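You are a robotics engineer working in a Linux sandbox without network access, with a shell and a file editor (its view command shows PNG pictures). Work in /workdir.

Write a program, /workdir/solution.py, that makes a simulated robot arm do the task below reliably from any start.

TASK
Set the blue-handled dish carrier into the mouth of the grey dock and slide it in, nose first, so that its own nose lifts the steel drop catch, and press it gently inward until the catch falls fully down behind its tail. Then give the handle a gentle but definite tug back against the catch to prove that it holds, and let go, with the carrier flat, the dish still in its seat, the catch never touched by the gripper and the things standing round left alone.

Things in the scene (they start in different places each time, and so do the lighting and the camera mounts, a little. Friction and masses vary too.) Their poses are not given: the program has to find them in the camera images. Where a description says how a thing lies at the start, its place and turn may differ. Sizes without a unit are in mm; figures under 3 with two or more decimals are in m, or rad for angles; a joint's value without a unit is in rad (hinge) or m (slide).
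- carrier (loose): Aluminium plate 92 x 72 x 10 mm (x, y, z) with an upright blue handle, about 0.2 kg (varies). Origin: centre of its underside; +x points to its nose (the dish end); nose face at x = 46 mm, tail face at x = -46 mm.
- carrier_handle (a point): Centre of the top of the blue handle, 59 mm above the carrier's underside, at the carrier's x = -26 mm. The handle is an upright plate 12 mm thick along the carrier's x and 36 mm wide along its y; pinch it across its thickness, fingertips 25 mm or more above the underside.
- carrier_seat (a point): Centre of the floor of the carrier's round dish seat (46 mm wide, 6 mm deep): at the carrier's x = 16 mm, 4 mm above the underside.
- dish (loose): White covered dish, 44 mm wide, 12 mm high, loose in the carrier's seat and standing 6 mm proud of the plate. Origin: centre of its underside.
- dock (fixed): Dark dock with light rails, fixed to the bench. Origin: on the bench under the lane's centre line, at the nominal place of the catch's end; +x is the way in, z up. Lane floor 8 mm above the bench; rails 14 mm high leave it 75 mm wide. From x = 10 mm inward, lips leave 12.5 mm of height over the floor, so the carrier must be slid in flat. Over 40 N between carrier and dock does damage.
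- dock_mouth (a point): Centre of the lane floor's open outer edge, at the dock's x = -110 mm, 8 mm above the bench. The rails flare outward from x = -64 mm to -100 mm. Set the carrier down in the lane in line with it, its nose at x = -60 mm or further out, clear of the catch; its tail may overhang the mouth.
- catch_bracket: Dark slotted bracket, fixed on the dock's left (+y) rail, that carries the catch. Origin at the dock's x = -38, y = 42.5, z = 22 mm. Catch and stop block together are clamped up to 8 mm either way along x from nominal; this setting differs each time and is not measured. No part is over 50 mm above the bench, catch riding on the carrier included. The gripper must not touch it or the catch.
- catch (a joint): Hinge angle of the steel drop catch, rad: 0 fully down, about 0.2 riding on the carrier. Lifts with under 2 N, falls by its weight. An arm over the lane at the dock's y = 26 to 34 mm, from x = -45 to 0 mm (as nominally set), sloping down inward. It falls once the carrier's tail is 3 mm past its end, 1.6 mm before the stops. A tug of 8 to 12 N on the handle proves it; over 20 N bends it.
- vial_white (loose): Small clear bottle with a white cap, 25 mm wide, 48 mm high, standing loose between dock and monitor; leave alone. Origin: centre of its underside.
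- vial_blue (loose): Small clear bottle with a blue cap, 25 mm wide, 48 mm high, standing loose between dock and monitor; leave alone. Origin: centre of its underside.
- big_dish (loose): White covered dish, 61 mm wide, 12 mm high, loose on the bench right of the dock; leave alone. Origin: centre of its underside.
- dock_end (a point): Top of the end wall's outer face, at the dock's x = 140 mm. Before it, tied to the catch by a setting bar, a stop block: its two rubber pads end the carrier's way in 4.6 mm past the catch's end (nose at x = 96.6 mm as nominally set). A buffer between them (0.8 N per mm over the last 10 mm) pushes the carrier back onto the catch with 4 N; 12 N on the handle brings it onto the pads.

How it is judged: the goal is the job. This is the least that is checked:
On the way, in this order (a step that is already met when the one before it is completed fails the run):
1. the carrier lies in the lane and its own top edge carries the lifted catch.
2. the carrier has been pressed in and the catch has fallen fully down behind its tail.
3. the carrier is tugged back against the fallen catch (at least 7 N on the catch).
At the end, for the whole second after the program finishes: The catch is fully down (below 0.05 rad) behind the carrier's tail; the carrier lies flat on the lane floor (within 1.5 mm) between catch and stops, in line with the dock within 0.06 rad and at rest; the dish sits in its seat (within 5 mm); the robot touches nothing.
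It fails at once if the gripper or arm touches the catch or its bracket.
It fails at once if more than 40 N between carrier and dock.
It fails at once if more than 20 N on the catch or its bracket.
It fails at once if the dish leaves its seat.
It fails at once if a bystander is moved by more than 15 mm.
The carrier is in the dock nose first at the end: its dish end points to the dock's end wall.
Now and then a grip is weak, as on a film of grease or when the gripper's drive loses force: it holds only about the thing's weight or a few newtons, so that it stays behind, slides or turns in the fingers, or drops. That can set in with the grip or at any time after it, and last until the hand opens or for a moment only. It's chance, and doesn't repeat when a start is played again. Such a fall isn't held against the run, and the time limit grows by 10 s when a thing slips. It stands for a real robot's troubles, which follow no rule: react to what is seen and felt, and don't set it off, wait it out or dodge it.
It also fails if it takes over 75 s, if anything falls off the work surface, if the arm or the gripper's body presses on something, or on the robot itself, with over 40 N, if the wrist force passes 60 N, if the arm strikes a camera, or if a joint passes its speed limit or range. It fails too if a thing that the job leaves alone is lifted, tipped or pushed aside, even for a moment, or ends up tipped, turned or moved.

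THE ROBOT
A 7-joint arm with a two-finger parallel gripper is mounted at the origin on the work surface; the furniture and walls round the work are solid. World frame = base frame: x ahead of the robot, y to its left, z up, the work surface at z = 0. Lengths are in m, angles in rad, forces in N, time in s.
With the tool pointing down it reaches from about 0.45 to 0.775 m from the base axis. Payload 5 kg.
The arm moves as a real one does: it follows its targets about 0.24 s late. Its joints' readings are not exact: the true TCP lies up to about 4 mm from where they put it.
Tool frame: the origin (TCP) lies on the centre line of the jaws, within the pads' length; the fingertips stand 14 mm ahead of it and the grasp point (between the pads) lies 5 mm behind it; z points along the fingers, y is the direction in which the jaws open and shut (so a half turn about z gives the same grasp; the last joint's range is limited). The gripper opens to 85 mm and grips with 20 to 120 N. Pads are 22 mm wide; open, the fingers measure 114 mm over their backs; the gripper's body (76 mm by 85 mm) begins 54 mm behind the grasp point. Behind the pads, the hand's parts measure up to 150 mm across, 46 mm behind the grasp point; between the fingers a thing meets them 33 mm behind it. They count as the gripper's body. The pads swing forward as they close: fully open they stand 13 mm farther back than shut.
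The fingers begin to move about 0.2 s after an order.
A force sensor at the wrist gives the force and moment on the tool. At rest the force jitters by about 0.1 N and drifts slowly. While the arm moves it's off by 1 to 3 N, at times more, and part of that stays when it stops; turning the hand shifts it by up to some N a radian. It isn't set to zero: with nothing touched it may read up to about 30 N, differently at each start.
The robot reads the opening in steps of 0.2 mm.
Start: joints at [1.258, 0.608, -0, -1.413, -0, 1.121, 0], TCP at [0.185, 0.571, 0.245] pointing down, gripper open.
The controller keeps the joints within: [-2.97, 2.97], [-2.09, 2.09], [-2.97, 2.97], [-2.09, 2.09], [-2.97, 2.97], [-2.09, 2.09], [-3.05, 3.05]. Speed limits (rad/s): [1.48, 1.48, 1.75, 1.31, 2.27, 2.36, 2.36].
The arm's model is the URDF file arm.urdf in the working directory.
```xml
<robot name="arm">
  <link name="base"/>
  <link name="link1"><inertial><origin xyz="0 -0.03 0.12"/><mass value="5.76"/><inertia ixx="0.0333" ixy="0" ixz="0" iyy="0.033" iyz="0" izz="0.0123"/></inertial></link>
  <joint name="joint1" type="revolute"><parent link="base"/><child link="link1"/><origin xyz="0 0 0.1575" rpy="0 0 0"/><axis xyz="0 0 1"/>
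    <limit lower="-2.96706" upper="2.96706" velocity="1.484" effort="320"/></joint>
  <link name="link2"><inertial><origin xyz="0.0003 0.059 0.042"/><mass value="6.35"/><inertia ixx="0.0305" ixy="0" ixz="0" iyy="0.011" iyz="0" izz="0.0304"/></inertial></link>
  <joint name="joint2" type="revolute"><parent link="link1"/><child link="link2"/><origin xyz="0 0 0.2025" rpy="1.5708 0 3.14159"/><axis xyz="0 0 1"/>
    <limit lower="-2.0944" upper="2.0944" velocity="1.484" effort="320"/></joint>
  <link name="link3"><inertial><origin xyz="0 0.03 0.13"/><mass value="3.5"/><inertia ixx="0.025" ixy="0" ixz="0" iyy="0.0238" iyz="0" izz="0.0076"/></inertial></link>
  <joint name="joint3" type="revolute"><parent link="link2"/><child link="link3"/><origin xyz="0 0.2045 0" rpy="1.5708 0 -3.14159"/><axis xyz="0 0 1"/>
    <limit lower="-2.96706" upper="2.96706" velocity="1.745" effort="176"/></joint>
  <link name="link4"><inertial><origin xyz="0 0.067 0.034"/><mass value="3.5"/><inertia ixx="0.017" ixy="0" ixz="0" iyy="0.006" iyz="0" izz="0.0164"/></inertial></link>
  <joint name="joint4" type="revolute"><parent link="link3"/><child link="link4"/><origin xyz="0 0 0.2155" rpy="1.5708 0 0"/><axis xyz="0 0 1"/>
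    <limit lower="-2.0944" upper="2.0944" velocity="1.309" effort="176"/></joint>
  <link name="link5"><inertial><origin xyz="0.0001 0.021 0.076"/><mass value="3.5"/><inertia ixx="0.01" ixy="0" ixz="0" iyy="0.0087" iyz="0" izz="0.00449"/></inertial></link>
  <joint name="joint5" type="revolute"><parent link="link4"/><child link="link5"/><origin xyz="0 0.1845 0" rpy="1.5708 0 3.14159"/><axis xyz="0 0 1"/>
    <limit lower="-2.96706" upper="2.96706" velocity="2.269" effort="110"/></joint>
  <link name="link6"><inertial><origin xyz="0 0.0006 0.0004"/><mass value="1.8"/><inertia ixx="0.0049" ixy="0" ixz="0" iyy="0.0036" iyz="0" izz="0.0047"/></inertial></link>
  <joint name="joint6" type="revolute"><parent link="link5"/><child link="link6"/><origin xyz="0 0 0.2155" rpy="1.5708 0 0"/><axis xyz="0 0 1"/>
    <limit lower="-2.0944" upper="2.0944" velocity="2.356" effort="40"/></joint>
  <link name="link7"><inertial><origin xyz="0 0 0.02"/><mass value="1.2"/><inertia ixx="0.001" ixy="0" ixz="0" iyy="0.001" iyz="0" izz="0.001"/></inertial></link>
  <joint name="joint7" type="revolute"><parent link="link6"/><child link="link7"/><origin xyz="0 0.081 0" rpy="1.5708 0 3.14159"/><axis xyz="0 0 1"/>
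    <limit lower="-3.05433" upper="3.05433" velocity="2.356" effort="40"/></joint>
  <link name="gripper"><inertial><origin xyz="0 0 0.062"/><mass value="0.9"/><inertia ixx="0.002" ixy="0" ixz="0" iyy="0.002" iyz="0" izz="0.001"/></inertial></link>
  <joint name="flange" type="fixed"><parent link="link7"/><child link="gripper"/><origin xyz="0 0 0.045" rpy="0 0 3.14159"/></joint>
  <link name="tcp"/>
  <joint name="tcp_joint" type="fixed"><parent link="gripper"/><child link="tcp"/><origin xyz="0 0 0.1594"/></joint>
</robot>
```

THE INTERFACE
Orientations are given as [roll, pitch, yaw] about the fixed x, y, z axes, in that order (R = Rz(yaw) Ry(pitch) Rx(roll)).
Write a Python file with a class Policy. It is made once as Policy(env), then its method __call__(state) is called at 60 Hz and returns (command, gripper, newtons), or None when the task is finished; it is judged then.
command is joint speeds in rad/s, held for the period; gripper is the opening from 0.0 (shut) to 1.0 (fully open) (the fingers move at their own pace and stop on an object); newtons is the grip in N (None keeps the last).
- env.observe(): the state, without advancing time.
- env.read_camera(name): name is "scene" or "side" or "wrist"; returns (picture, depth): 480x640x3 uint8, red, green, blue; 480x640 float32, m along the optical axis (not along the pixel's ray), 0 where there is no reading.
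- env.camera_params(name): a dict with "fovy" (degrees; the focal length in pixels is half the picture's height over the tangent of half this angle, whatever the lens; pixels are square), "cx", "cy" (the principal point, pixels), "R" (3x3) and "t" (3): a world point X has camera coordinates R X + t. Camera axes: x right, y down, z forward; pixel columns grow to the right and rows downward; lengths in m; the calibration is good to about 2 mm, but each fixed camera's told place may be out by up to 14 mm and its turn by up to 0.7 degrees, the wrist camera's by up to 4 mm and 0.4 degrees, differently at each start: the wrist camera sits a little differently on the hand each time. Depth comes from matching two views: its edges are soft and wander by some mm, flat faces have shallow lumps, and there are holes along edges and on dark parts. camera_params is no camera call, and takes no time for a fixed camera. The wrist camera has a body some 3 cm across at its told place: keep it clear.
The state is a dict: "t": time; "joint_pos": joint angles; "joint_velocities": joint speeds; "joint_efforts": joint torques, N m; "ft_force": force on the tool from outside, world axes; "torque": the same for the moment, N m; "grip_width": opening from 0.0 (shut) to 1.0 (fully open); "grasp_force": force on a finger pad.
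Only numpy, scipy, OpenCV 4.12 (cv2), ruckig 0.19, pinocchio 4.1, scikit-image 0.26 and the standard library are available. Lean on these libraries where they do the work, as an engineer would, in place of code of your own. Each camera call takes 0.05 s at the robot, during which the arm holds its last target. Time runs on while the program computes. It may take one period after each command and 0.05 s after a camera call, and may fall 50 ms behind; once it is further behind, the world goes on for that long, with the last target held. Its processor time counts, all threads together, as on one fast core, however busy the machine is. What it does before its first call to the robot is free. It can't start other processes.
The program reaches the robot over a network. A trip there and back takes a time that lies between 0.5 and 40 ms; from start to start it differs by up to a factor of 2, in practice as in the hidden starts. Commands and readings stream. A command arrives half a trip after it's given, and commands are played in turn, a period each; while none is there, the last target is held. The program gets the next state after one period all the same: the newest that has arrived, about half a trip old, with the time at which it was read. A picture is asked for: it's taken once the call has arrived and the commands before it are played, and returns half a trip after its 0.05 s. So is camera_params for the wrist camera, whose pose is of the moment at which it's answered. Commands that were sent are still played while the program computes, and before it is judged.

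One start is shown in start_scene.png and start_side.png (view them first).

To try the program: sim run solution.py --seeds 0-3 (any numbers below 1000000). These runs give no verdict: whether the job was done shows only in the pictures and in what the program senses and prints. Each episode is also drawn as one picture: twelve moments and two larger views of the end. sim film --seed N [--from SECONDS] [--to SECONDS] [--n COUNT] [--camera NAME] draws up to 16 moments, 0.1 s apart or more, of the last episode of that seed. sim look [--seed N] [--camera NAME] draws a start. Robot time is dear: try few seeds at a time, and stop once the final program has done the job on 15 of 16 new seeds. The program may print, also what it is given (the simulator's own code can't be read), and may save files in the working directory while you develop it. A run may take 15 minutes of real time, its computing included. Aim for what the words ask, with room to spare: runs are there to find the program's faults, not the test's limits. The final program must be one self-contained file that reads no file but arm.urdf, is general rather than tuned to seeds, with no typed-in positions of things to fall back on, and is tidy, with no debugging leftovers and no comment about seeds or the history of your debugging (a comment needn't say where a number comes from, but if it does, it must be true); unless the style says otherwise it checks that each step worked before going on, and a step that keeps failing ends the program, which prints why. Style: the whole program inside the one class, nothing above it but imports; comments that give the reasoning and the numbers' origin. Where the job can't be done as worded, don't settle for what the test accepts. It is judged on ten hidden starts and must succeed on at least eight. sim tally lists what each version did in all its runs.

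View /workdir/start_scene.png

View /workdir/start_side.png

```bash
cd /workdir; ls -la; sim --help; sim run --help; sim look --help; sim film --help; nproc; python3 -V
```

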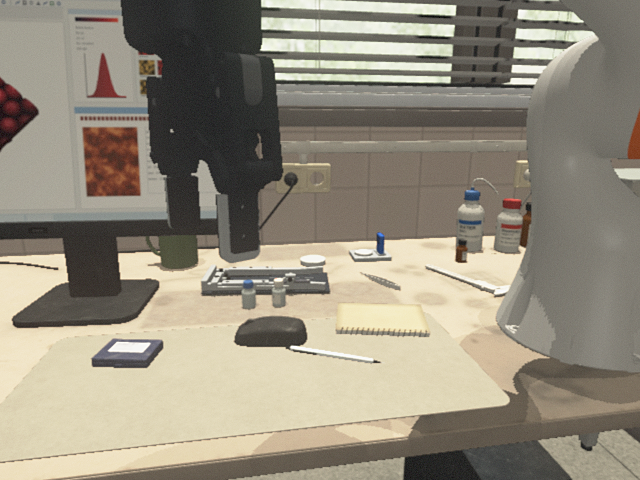

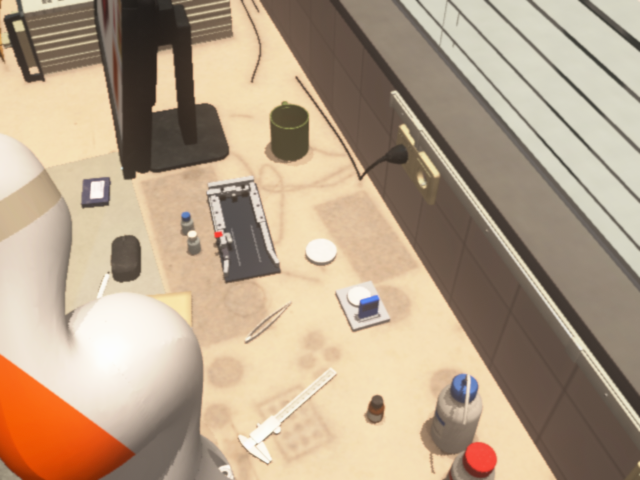

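```text
total 840
drwxr-xr-x  3 agent agent   4096 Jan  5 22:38 .
drwxr-xr-x 23 root  root    4096 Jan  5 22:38 ..
-rw-r--r--  1 agent agent   3293 Jan  1  1970 arm.urdf
drwxr-xr-x  2 agent agent   4096 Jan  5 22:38 pics
-rw-r--r--  1 agent agent 493729 Jan  1  1970 start_scene.png
-rw-r--r--  1 agent agent 347480 Jan  1  1970 start_side.png
usage: sim [-h] {run,look,film,tally} ...

positional arguments:
  {run,look,film,tally}

options:
  -h, --help            show this help message and exit
usage: sim run [-h] [--seeds SEEDS] [--film] program

positional arguments:
  program

options:
  -h, --help     show this help message and exit
  --seeds SEEDS
  --film
usage: sim look [-h] [--seed SEED] [--camera CAMERA]

options:
  -h, --help       show this help message and exit
  --seed SEED
  --camera CAMERA
usage: sim film [-h] [--seed SEED] [--from START] [--to STOP] [--n N]
                [--camera CAMERA]

options:
  -h, --help       show this help message and exit
  --seed SEED
  --from START
  --to STOP
  --n N
  --camera CAMERA
4
Python 3.13.15
```

```bash
cd /workdir; for s in 1 2 3 4 5 6; do sim look --seed $s --camera side; done; sim look --seed 1 --camera wrist; ls pics; sim tally
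```

```text
picture: /workdir/pics/look_1.png
picture: /workdir/pics/look_2.png
picture: /workdir/pics/look_3.png
picture: /workdir/pics/look_4.png
picture: /workdir/pics/look_5.png
picture: /workdir/pics/look_6.png
picture: /workdir/pics/look_7.png
look_1.png
look_2.png
look_3.png
look_4.png
look_5.png
look_6.png
look_7.png
no runs yet
```

```bash
cd /workdir; python3 -c "
import cv2,numpy as np
im=[cv2.imread(f'pics/look_{i}.png') for i in range(1,8)]
print([i.shape for i in im])
cv2.imwrite('m.png',np.vstack([np.hstack(im[:3]),np.hstack(im[3:6])]))"
```

View /workdir/m.png

View /workdir/pics/look_7.png

```text
[(480, 640, 3), (480, 640, 3), (480, 640, 3), (480, 640, 3), (480, 640, 3), (480, 640, 3), (480, 640, 3)]
```

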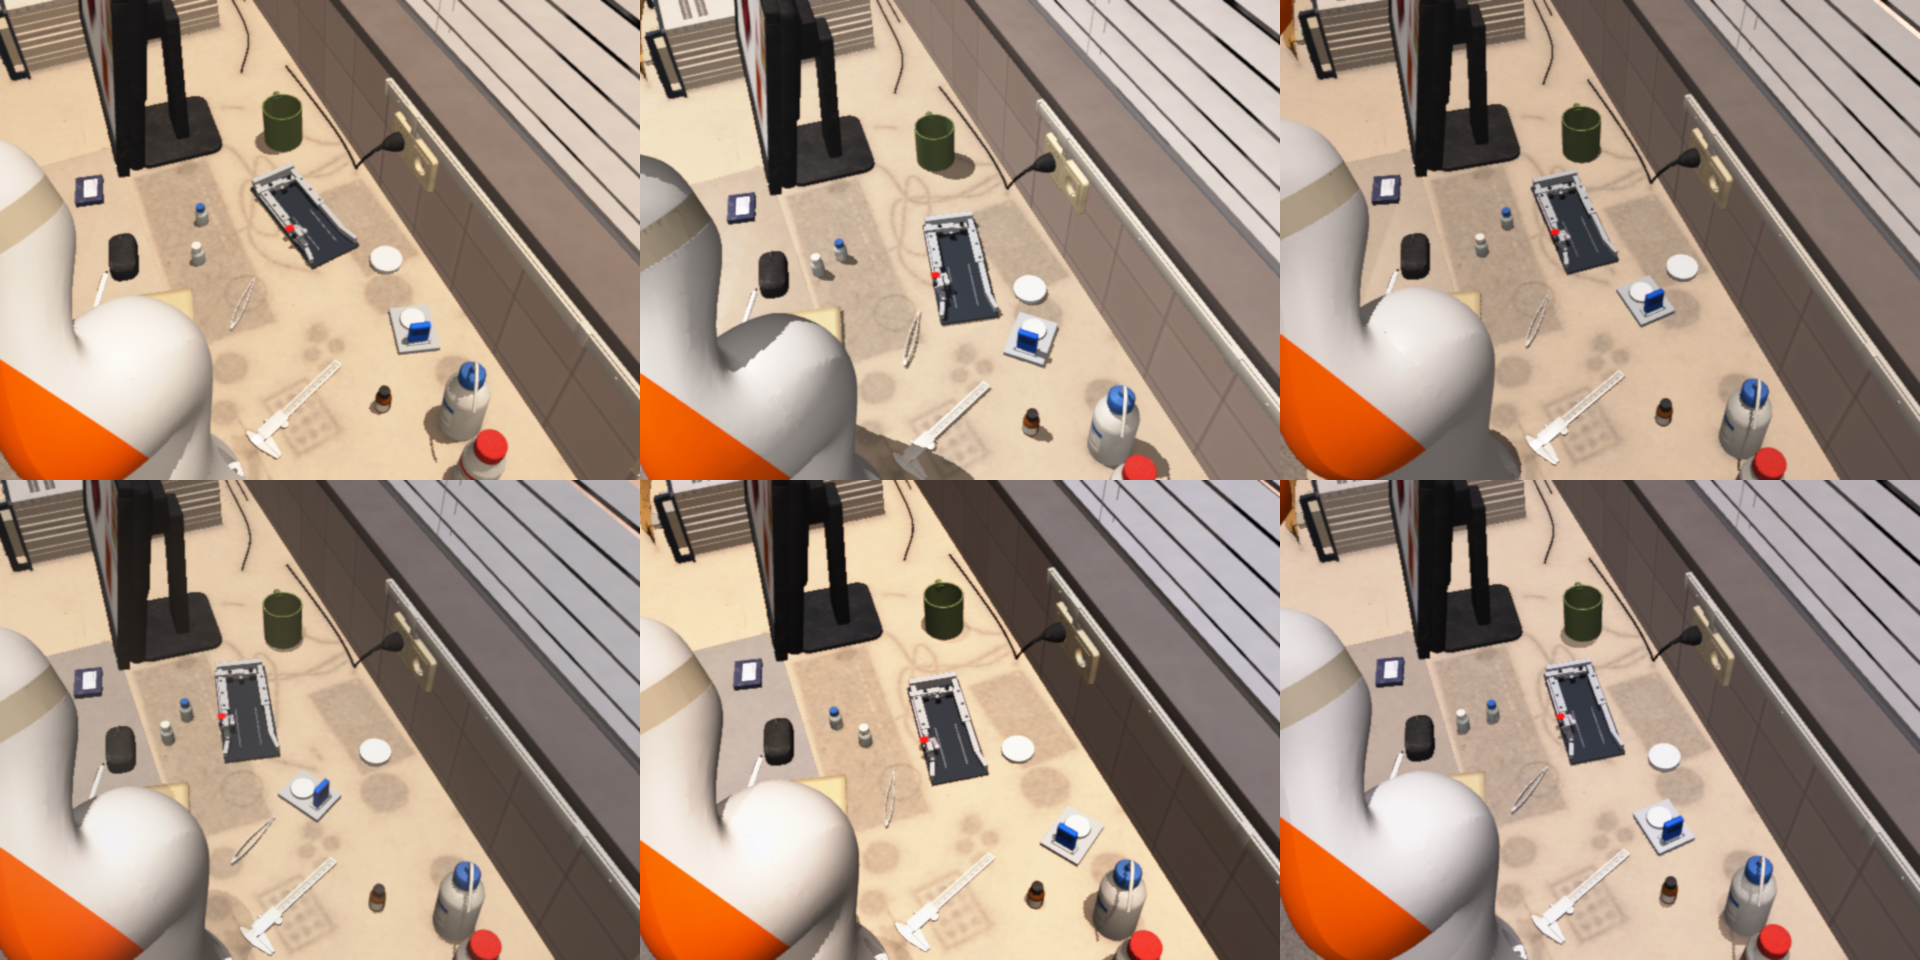

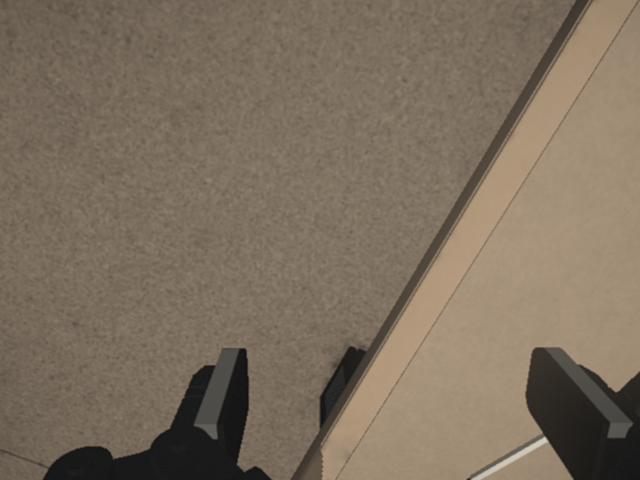

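```bash
cd /workdir; mkdir -p d; cat > p0.py <<'E'
import numpy as np, pickle,time
class Policy:
    def __init__(s,env): s.env=env
    def __call__(s,st):
        o={'st':st}
        for n in ('scene','side','wrist'):
            o[n]=(*s.env.read_camera(n),s.env.camera_params(n))
            p=o[n][2]; print(n,p,-np.array(p['R']).T@p['t'])
        print(st)
        pickle.dump(o,open('/workdir/d/p0_%d.pkl'%(time.time()*1000%1e8),'wb'))
        return None
E
sim run p0.py --seeds 1; ls d
```

```text
seed 1: ran (1.46 s)
  peaks (forces smoothed over 0.04 s; joint_speed as a share of its limit): {'wrist_N': 0.03, 'joint_speed': 0.0}
  printed:
    scene {'fovy': 59.00540344218008, 'cx': 323.01429027440645, 'cy': 241.77528933854188, 'R': array([[-0.796152  , -0.60504648, -0.00779406],
           [-0.16433967,  0.22860745, -0.95954735],
           [ 0.58235252, -0.76266467, -0.28143942]]), 't': array([0.44283426, 0.13632429, 0.6522709 ])} [-0.00488473  0.73423453  0.31783583]
    side {'fovy': 37.240111401341174, 'cx': 310.8262099875217, 'cy': 240.38427761177508, 'R': array([[ 0.3728852 , -0.92785996, -0.00570231],
           [-0.71346355, -0.28278435, -0.64109498],
           [ 0.59323384,  0.24312322, -0.76744036]]), 't': array([-0.22321938,  0.38676216,  1.06712677])} [-0.2738798  -0.35718933  1.06563456]
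    wrist {'fovy': 52.64995022520125, 'cx': 318.6532820848012, 'cy': 249.56031273566248, 'R': array([[ 9.51659333e-01, -3.07155461e-01,  1.93864985e-04],
           [-2.91560091e-01, -9.03141299e-01,  3.15164255e-01],
           [-9.66293346e-02, -2.99985528e-01, -9.49037120e-01]]), 't': array([0.0239553 , 0.52862671, 0.56853265])} [0.1862661  0.65533418 0.3729497 ]
    {'t': 0.0, 'joint_pos': array([ 1.25800303e+00,  6.07808032e-01,  3.15395483e-06, -1.41321151e+00,
            4.89362675e-06,  1.12060651e+00, -7.29844404e-06]), 'joint_velocities': array([-1.67053632e-03,  5.13184324e-05,  2.44917535e-03,  2.31812442e-03,
            1.38331365e-03,  1.91494144e-03,  1.12227334e-03]), 'joint_efforts': array([-1.79611890e-02, -5.80964497e+01, -4.46839422e-01,  2.39875521e+01,
           -6.26831723e-01, -1.03413206e-02,  1.97273973e-02]), 'ft_force': array([  2.02796907, -12.6313275 ,  -5.76815783]), 'torque': array([-0.13949382,  0.03887862, -0.14686795]), 'grasp_force': 0.0, 'grip_width': 0.9995316159250585}
1 run
p0_88758379.pkl
```

```bash
cd /workdir; cat > u.py <<'E'
import numpy as np,cv2,pickle,glob,pinocchio as pin
np.set_printoptions(precision=4,suppress=True,linewidth=150)
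def cloud(d,p):
    f=240/np.tan(np.radians(p['fovy'])/2); v,u=np.mgrid[:480,:640]
    c=np.stack([(u-p['cx'])/f*d,(v-p['cy'])/f*d,d],-1)
    return (c-p['t'])@p['R']
m=pin.buildModelFromUrdf('arm.urdf');D=m.createData()
def fk(q):
    pin.framesForwardKinematics(m,D,np.array(q));return D.oMf[m.getFrameId('tcp')].copy()
E
cat > a.py <<'E'
from u import *
o=pickle.load(open(glob.glob('d/p0*')[0],'rb'))
T=fk(o['st']['joint_pos']);print(T)
p=o['wrist'][2];print(T.rotation.T@p['R'].T,T.rotation.T@(-p['R'].T@p['t']-T.translation))
out=[]
for n in('side','scene'):
    im,d,p=o[n];P=cloud(d,p)
    top=np.zeros((900,900,3),np.uint8);h=np.zeros((900,900),np.uint8)
    k=(d>0);Q=P[k];c=im[k];i=np.argsort(Q[:,2]);Q=Q[i];c=c[i]
    r=((1.2-Q[:,0])*600).astype(int);cc=((0.75-Q[:,1])*600).astype(int);k=(r>=0)&(r<900)&(cc>=0)&(cc<900)
    top[r[k],cc[k]]=c[k][:,::-1]
    for x in np.arange(-.2,1.2,.1):cv2.putText(top,'%.1f'%x,(0,int((1.2-x)*600)),0,.4,(0,255,0))
    for y in np.arange(-.7,.7,.1):cv2.putText(top,'|%.1f'%y,(int((.75-y)*600),890),0,.4,(0,255,0))
    out.append(top)
    if n=='side':cv2.imwrite('h.png',cv2.resize(cv2.applyColorMap(np.clip((P[...,2]+.02)*2500*(d>0),0,255).astype(np.uint8),cv2.COLORMAP_TURBO),None,fx=2,fy=2))
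cv2.imwrite('m.png',np.hstack(out))
E
python3 a.py
```

View /workdir/m.png

View /workdir/h.png

```text
  R =
    0.307708     0.951481 -1.87877e-05
    0.951481    -0.307708 -3.18076e-05
-3.60454e-05 -8.08866e-06           -1
  p = 0.184622 0.570867  0.24531

[[ 0.0006 -0.949  -0.3151]
 [ 1.      0.0005  0.0004]
 [-0.0002 -0.3151  0.949 ]] [ 0.0809 -0.0244 -0.1276]
```

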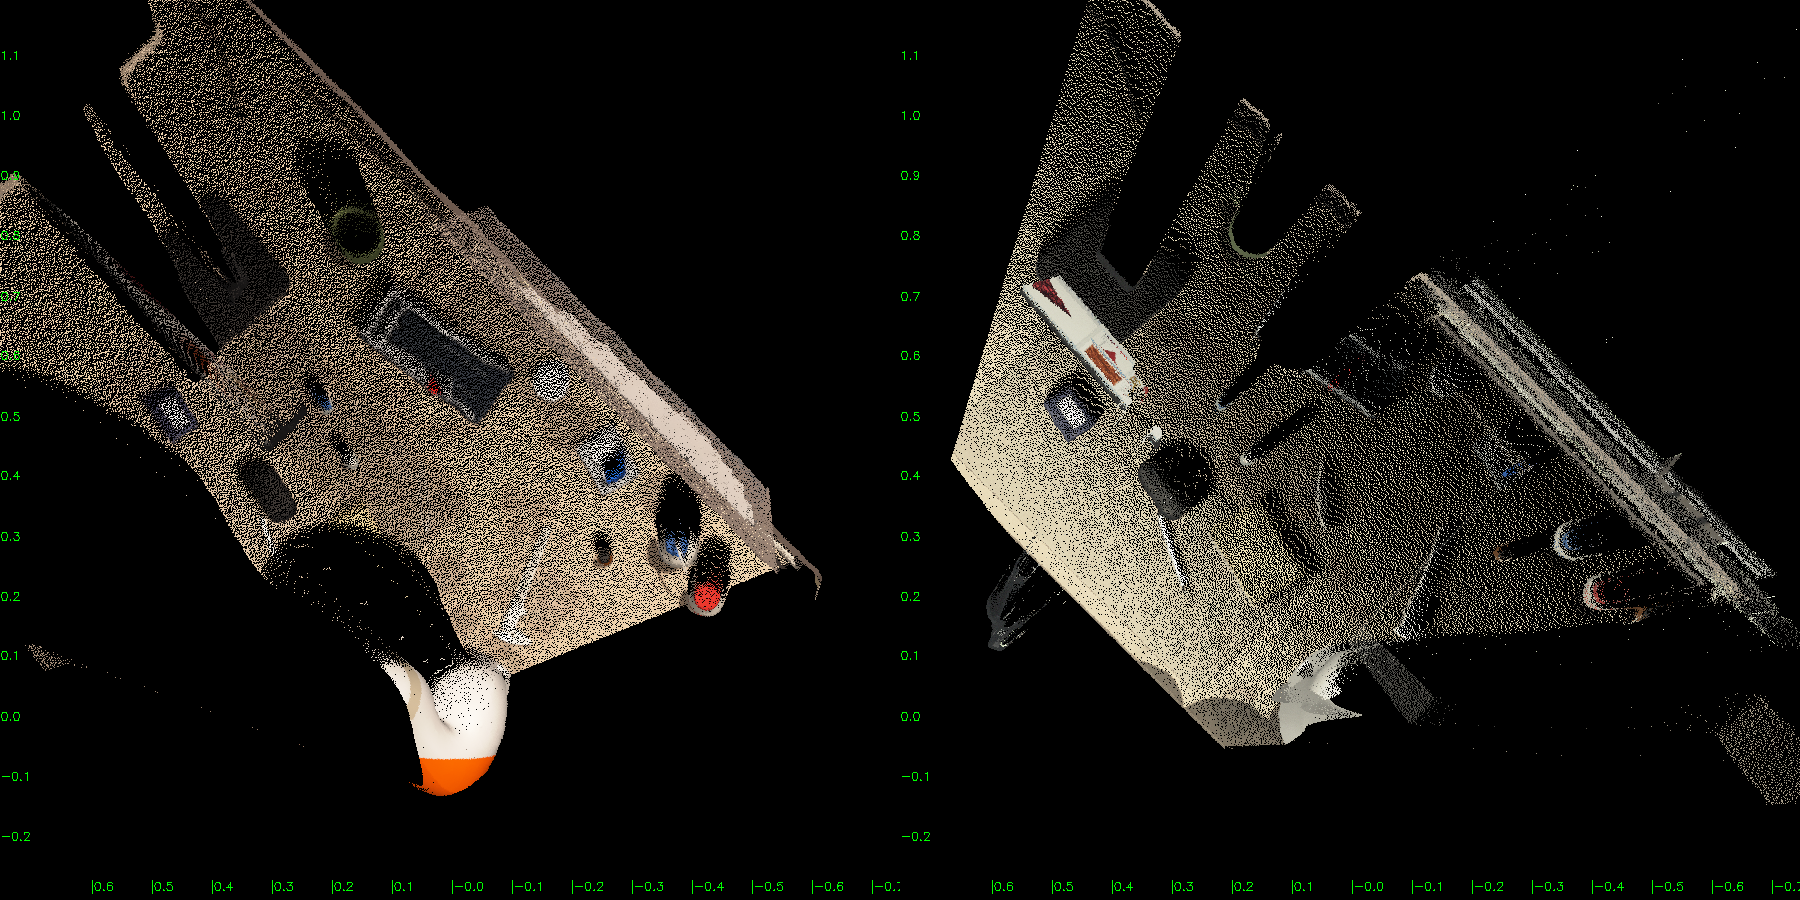

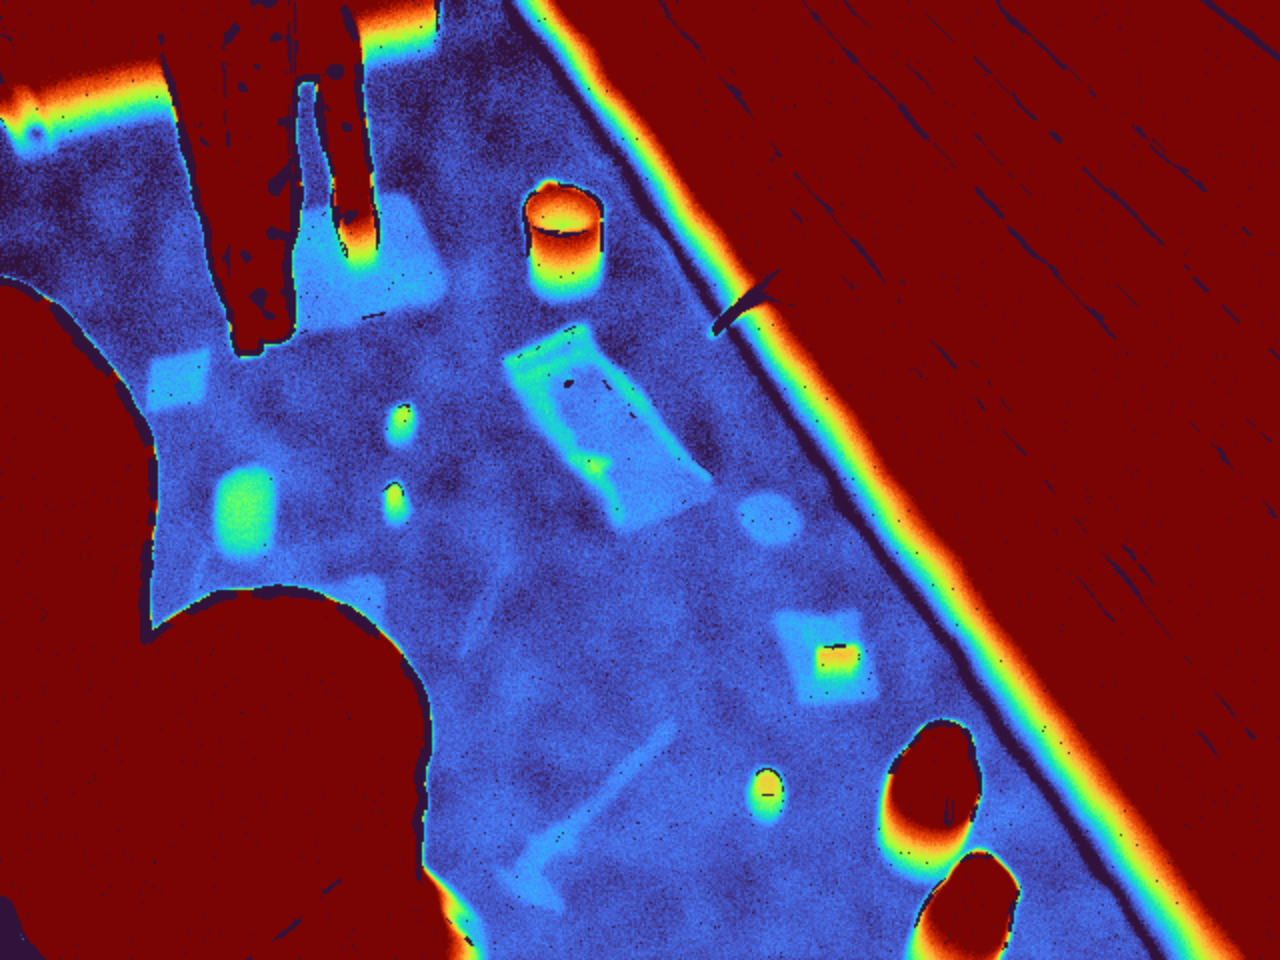

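```bash
cd /workdir; cat > a.py <<'E'
from u import *
o=pickle.load(open(glob.glob('d/p0*')[0],'rb'))
for n in('side','scene'):
    im,d,p=o[n];P=cloud(d,p)[d>0];r=np.hypot(P[:,0],P[:,1]);a=np.arctan2(P[:,1],P[:,0])
    print(n)
    for z in np.arange(.05,.8,.04):
        k=(abs(P[:,2]-z)<.02)&(r>.45)&(a>.35)&(a<.9)
        w=(P[:,0]-P[:,1])/2**.5;s=(P[:,0]+P[:,1])/2**.5
        k2=(abs(P[:,2]-z)<.02)&(w>.45)&(s>.05)&(s<.45)
        print('%.2f'%z, np.percentile(r[k],.5).round(3) if k.any() else None,np.percentile(a[k],.5).round(3) if k.any() else None, np.percentile(w[k2],[.5,50]) if k2.any() else None)
E
python3 a.py
```

```text
side
0.05 0.455 0.358 [0.4674 0.6058]
0.09 0.634 0.406 [0.6011 0.6065]
0.13 0.561 0.438 [0.5827 0.6055]
0.17 0.542 0.436 [0.5648 0.6051]
0.21 0.541 0.435 [0.5938 0.6028]
0.25 0.543 0.43 [0.5846 0.5911]
0.29 0.545 0.429 [0.5726 0.5846]
0.33 0.544 0.452 [0.5589 0.57  ]
0.37 0.547 0.458 [0.5576 0.6049]
0.41 0.55 0.445 [0.5974 0.6072]
0.45 0.551 0.435 [0.5872 0.5972]
0.49 0.552 0.433 [0.5856 0.6026]
0.53 None None [0.5858 0.6039]
0.57 None None [0.5848 0.6034]
0.61 None None [0.5842 0.6026]
0.65 None None None
0.69 None None None
0.73 None None None
0.77 None None None
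scene
0.05 0.462 0.363 [0.4742 0.6096]
0.09 0.766 0.409 [0.5919 0.6098]
0.13 0.559 0.45 [0.5692 0.6093]
0.17 0.558 0.598 [0.5864 0.6087]
0.21 0.559 0.587 [0.5868 0.6089]
0.25 0.571 0.582 [0.5736 0.5937]
0.29 0.653 0.583 [0.5728 0.6091]
0.33 0.658 0.573 [0.5625 0.5751]
0.37 0.642 0.555 [0.5639 0.6491]
0.41 0.643 0.551 [0.6479 0.6649]
0.45 0.689 0.545 [0.5792 0.5967]
0.49 0.696 0.542 [0.5833 0.604 ]
0.53 None None [0.5864 0.6112]
0.57 None None [0.5854 0.6071]
0.61 None None [0.6505 1.0104]
0.65 None None [0.8371 1.2091]
0.69 None None [1.0042 1.5031]
0.73 None None [1.6424 1.8228]
0.77 None None [1.3068 1.6791]
```

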